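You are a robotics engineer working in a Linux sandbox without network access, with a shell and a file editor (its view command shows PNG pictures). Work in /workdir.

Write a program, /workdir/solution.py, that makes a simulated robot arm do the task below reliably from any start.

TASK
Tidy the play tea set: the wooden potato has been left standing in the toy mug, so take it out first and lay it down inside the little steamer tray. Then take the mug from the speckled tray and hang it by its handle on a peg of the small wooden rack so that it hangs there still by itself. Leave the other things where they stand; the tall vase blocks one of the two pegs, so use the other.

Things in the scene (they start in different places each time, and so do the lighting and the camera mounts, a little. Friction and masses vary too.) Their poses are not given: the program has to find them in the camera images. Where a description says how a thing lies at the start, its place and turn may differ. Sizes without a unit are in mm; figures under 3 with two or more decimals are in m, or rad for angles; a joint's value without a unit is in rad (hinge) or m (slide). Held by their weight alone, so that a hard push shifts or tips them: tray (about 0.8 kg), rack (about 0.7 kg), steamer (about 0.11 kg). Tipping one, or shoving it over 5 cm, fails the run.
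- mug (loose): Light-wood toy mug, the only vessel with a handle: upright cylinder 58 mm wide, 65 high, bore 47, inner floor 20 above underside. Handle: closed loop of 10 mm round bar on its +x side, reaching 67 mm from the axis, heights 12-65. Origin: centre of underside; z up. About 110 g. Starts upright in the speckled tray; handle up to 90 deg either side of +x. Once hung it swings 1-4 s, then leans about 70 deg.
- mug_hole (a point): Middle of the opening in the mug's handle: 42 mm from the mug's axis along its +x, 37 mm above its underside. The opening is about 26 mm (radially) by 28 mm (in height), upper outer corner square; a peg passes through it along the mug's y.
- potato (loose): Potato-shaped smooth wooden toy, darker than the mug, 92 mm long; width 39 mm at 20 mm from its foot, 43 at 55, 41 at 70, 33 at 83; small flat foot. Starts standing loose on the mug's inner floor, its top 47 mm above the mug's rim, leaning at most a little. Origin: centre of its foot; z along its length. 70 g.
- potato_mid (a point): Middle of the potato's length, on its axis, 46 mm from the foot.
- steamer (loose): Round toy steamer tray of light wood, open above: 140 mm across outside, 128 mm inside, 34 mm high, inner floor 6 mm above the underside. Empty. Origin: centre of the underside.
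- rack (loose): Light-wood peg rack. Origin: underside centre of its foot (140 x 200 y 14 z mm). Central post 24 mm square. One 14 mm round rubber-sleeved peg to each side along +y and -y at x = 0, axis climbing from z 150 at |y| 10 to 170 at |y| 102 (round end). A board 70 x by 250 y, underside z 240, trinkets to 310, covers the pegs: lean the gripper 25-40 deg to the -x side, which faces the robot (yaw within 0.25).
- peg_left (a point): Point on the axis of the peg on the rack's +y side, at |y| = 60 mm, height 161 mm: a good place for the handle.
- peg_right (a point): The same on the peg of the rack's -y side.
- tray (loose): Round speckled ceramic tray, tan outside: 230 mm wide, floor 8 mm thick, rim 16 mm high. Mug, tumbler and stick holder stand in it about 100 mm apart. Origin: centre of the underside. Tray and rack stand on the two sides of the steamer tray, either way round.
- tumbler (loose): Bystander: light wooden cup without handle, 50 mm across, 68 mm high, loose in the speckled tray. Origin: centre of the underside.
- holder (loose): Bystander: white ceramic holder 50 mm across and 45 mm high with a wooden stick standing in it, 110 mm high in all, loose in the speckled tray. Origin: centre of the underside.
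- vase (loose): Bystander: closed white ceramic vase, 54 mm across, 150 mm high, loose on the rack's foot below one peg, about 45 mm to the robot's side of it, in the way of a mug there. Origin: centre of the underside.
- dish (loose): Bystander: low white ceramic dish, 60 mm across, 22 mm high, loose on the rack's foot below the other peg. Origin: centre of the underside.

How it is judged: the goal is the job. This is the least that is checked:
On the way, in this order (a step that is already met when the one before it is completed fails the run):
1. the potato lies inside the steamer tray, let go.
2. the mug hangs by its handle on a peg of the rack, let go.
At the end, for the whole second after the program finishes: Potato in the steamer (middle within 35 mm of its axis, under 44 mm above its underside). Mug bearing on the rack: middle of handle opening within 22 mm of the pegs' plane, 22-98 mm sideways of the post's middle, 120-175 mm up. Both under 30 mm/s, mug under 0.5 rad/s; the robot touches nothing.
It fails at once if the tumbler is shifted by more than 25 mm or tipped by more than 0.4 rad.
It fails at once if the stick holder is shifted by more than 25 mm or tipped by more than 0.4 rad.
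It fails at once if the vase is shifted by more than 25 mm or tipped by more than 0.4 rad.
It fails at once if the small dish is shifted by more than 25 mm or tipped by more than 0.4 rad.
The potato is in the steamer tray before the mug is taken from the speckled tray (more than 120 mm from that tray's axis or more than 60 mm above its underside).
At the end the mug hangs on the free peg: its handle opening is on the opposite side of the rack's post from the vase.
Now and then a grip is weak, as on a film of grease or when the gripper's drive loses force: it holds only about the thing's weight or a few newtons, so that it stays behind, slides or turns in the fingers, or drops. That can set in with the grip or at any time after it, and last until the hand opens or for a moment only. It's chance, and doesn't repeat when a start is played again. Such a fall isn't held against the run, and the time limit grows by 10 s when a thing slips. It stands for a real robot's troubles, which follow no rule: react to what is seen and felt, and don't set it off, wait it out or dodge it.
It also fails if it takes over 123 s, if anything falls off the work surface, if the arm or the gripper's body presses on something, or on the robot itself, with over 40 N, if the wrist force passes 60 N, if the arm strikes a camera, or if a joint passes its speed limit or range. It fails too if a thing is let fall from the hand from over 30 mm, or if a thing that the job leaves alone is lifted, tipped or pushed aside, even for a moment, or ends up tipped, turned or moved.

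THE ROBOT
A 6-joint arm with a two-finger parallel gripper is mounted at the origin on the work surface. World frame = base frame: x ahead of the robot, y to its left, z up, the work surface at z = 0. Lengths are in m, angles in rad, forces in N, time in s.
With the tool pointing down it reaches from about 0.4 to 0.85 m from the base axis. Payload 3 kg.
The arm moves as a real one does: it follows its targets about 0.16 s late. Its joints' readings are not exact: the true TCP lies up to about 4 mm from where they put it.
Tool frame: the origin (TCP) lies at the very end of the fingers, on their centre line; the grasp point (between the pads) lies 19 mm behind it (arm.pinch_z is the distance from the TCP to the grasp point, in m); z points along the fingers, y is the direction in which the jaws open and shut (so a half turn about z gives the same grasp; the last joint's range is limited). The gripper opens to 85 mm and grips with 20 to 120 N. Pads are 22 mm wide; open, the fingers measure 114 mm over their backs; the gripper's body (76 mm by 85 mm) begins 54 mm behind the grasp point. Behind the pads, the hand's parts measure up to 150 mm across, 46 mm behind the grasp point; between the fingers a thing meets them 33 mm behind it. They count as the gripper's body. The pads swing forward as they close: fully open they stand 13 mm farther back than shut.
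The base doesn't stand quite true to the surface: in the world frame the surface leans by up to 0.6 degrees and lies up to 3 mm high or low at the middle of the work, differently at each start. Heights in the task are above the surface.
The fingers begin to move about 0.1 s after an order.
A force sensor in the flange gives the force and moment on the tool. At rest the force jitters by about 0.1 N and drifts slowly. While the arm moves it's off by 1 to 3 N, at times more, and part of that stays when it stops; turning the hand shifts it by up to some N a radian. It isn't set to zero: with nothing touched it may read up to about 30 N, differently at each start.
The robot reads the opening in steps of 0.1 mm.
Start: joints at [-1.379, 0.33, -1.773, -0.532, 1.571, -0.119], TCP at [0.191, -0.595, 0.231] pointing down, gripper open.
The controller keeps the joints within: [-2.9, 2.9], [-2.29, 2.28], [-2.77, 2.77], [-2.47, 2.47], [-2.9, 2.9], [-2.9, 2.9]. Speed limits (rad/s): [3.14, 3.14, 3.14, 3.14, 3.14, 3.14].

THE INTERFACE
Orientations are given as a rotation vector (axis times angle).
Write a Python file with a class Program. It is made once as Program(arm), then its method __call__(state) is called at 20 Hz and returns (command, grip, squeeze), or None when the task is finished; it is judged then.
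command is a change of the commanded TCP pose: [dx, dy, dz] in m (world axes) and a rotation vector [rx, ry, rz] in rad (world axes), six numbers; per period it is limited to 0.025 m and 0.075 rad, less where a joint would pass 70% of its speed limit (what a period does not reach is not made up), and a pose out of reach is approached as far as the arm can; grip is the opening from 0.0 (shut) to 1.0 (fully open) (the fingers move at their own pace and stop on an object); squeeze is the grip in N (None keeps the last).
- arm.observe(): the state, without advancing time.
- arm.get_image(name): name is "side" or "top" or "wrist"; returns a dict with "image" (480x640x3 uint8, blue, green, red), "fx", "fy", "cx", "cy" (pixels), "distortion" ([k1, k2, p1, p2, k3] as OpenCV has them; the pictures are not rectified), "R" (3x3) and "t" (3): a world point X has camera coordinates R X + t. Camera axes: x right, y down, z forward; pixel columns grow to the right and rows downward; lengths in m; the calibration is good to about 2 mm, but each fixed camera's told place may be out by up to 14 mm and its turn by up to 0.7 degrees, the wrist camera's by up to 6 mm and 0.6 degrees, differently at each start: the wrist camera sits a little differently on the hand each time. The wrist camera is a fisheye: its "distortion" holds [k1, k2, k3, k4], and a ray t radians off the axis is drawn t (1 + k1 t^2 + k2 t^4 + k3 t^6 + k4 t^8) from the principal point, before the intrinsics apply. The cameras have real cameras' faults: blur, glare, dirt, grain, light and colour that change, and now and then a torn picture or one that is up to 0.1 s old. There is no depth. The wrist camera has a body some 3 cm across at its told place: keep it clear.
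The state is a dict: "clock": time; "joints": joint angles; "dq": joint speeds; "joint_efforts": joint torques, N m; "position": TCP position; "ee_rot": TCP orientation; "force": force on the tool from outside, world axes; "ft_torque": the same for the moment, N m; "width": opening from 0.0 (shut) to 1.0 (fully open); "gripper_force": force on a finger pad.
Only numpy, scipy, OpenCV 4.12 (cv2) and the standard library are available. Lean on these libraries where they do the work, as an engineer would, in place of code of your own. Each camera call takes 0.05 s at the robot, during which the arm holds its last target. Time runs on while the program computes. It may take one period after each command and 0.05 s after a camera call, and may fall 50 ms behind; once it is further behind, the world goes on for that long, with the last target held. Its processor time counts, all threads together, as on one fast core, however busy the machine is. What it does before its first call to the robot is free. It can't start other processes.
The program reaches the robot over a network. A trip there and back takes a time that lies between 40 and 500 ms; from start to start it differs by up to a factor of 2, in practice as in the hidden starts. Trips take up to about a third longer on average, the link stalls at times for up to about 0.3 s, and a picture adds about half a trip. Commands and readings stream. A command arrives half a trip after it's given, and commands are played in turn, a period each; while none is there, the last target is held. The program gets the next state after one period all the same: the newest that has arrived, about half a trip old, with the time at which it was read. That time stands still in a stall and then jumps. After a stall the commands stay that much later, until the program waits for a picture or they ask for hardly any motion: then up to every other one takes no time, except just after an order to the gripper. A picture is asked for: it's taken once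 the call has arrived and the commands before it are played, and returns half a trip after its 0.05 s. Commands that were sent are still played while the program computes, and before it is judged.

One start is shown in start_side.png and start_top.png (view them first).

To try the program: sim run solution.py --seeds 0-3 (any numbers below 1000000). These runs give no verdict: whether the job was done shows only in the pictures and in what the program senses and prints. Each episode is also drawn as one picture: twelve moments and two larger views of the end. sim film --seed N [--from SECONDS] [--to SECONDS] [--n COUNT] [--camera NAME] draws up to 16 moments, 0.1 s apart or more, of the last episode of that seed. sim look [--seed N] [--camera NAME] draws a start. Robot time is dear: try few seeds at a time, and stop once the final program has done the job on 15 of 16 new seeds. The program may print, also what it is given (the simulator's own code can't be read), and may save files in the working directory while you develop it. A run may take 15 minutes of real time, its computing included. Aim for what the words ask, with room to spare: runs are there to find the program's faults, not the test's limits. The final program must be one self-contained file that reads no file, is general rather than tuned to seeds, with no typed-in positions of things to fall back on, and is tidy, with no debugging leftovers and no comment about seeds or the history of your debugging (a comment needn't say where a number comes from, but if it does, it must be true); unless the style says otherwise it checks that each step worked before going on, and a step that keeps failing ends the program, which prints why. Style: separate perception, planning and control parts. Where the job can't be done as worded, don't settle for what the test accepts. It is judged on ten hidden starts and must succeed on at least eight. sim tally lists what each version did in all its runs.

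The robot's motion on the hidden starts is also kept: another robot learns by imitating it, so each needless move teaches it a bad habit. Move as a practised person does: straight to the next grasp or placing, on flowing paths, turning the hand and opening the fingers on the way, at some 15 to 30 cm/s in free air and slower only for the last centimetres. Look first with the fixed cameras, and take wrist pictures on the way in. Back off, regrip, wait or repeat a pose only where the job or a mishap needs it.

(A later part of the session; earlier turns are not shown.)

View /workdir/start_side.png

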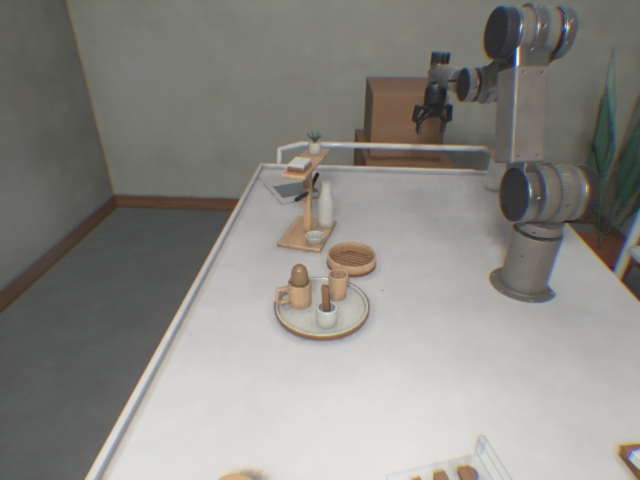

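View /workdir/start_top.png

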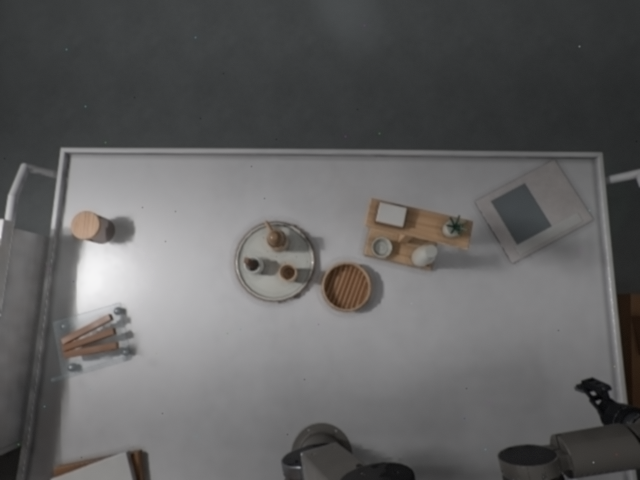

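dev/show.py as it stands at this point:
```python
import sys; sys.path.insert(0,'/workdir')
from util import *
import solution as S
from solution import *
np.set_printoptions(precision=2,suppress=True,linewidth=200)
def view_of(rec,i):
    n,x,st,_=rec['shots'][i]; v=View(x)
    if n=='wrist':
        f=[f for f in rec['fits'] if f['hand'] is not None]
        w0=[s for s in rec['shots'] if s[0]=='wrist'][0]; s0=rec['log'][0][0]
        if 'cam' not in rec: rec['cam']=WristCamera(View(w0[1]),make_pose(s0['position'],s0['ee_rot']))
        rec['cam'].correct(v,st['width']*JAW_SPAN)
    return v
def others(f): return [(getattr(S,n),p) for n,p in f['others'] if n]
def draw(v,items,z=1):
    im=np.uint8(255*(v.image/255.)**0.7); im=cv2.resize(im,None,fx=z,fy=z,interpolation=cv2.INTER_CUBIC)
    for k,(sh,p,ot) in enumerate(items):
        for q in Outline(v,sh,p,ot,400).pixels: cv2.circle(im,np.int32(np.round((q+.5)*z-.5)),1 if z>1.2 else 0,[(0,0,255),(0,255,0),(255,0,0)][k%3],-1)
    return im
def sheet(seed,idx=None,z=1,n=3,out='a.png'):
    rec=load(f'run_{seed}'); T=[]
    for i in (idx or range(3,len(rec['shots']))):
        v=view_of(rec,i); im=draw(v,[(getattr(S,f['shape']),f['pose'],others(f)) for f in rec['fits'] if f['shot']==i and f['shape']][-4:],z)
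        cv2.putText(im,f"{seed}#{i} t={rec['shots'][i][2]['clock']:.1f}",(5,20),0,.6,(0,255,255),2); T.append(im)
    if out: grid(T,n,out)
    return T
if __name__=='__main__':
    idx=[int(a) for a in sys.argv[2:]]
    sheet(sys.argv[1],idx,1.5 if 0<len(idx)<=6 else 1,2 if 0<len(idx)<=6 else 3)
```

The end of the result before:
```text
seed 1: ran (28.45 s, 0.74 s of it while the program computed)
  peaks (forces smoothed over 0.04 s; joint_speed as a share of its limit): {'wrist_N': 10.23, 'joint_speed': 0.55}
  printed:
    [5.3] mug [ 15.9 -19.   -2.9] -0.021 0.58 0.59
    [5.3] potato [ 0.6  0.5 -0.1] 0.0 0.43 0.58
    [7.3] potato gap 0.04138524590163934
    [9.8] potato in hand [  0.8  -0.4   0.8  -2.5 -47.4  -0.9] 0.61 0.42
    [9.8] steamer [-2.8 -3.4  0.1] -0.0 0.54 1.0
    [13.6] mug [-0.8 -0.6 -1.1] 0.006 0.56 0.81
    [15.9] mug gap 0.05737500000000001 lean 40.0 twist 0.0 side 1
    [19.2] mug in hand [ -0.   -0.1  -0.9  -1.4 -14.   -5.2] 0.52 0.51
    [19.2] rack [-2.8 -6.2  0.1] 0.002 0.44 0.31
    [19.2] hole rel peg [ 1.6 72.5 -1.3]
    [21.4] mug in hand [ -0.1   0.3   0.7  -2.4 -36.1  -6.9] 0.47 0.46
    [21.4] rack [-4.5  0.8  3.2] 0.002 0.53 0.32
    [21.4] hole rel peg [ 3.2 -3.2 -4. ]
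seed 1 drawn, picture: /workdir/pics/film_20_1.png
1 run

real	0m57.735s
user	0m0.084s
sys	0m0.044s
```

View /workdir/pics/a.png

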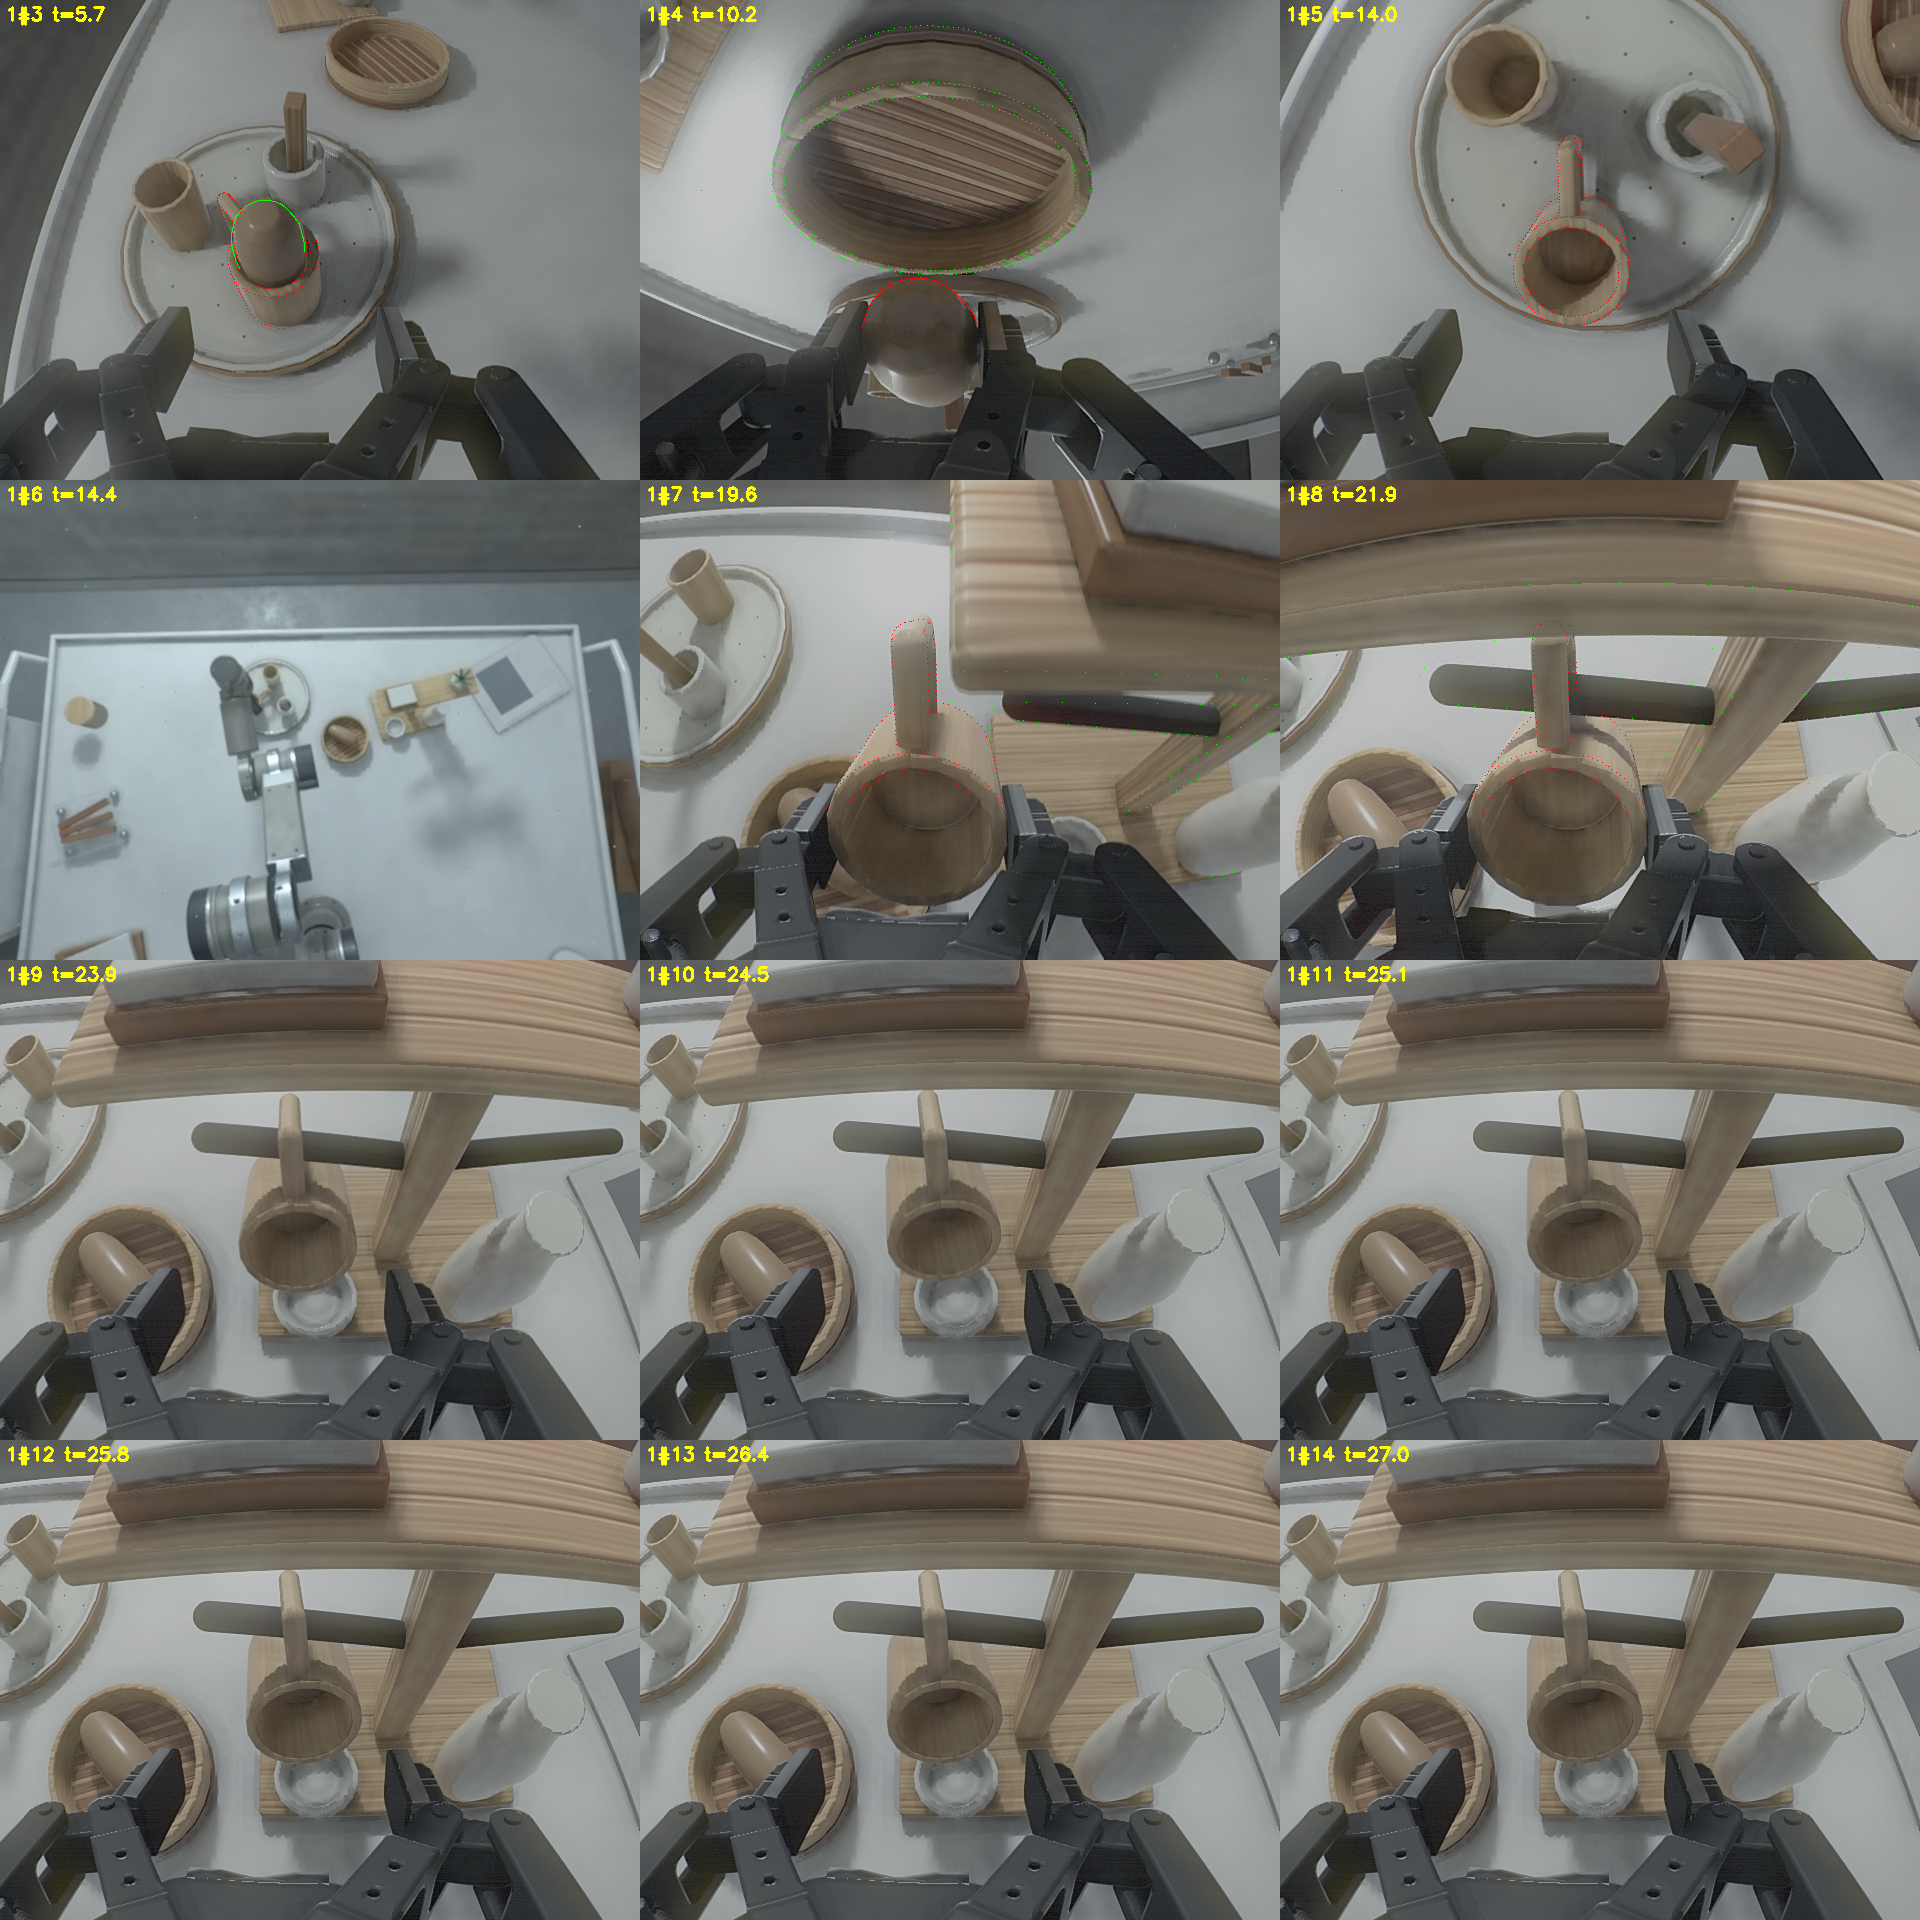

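```bash
cd /workdir/dev; cat > trace.py <<'E'
from show import *
def trace(seed,ax=None):
    rec=load(f'run_{seed}'); L=rec['log']; t=np.array([l[0]['clock'] for l in L]); F=np.array([l[0]['force'] for l in L]); F-=F[0]
    im=np.full((420,1900,3),255,np.uint8); T=max(t[-1],30); X=lambda t:np.int32(t/T*1880+10)
    def pl(y,c): cv2.polylines(im,[np.c_[X(t),np.int32(y)]],False,c)
    for k in range(int(T)+1): cv2.line(im,(X(k),0),(X(k),420),(230,230,230)); cv2.putText(im,str(k),(X(k),412),0,.4,(0,0,0))
    for y in (50,100,150): cv2.line(im,(0,y),(1900,y),(220,220,220))
    for i,c in enumerate([(0,0,255),(0,160,0),(255,0,0)]): pl(100-F[:,i]*10,c)
    pl(400-np.array([l[0]['width'] for l in L])*170,(0,0,0)); pl(400-np.array([l[0]['gripper_force'] for l in L])*2,(0,140,255))
    P=np.array([l[0]['position'] for l in L]); v=np.r_[0,np.linalg.norm(np.diff(P,axis=0),axis=1)/np.maximum(np.diff(t),1e-3)]; pl(400-v*400,(200,0,200))
    for n,x,st,i in rec['shots']: cv2.circle(im,(X(st['clock']),200),4,(0,0,0),-1)
    cv2.putText(im,str(seed),(5,20),0,.7,(0,0,0),2)
    return im
if __name__=='__main__': grid([trace(s) for s in sys.argv[1:]],1,'b.png')
E
python3 trace.py 1; python3 -c "
from show import *
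sheet(1,[7,8],3,1)"
```

View /workdir/pics/a.png

View /workdir/pics/b.png

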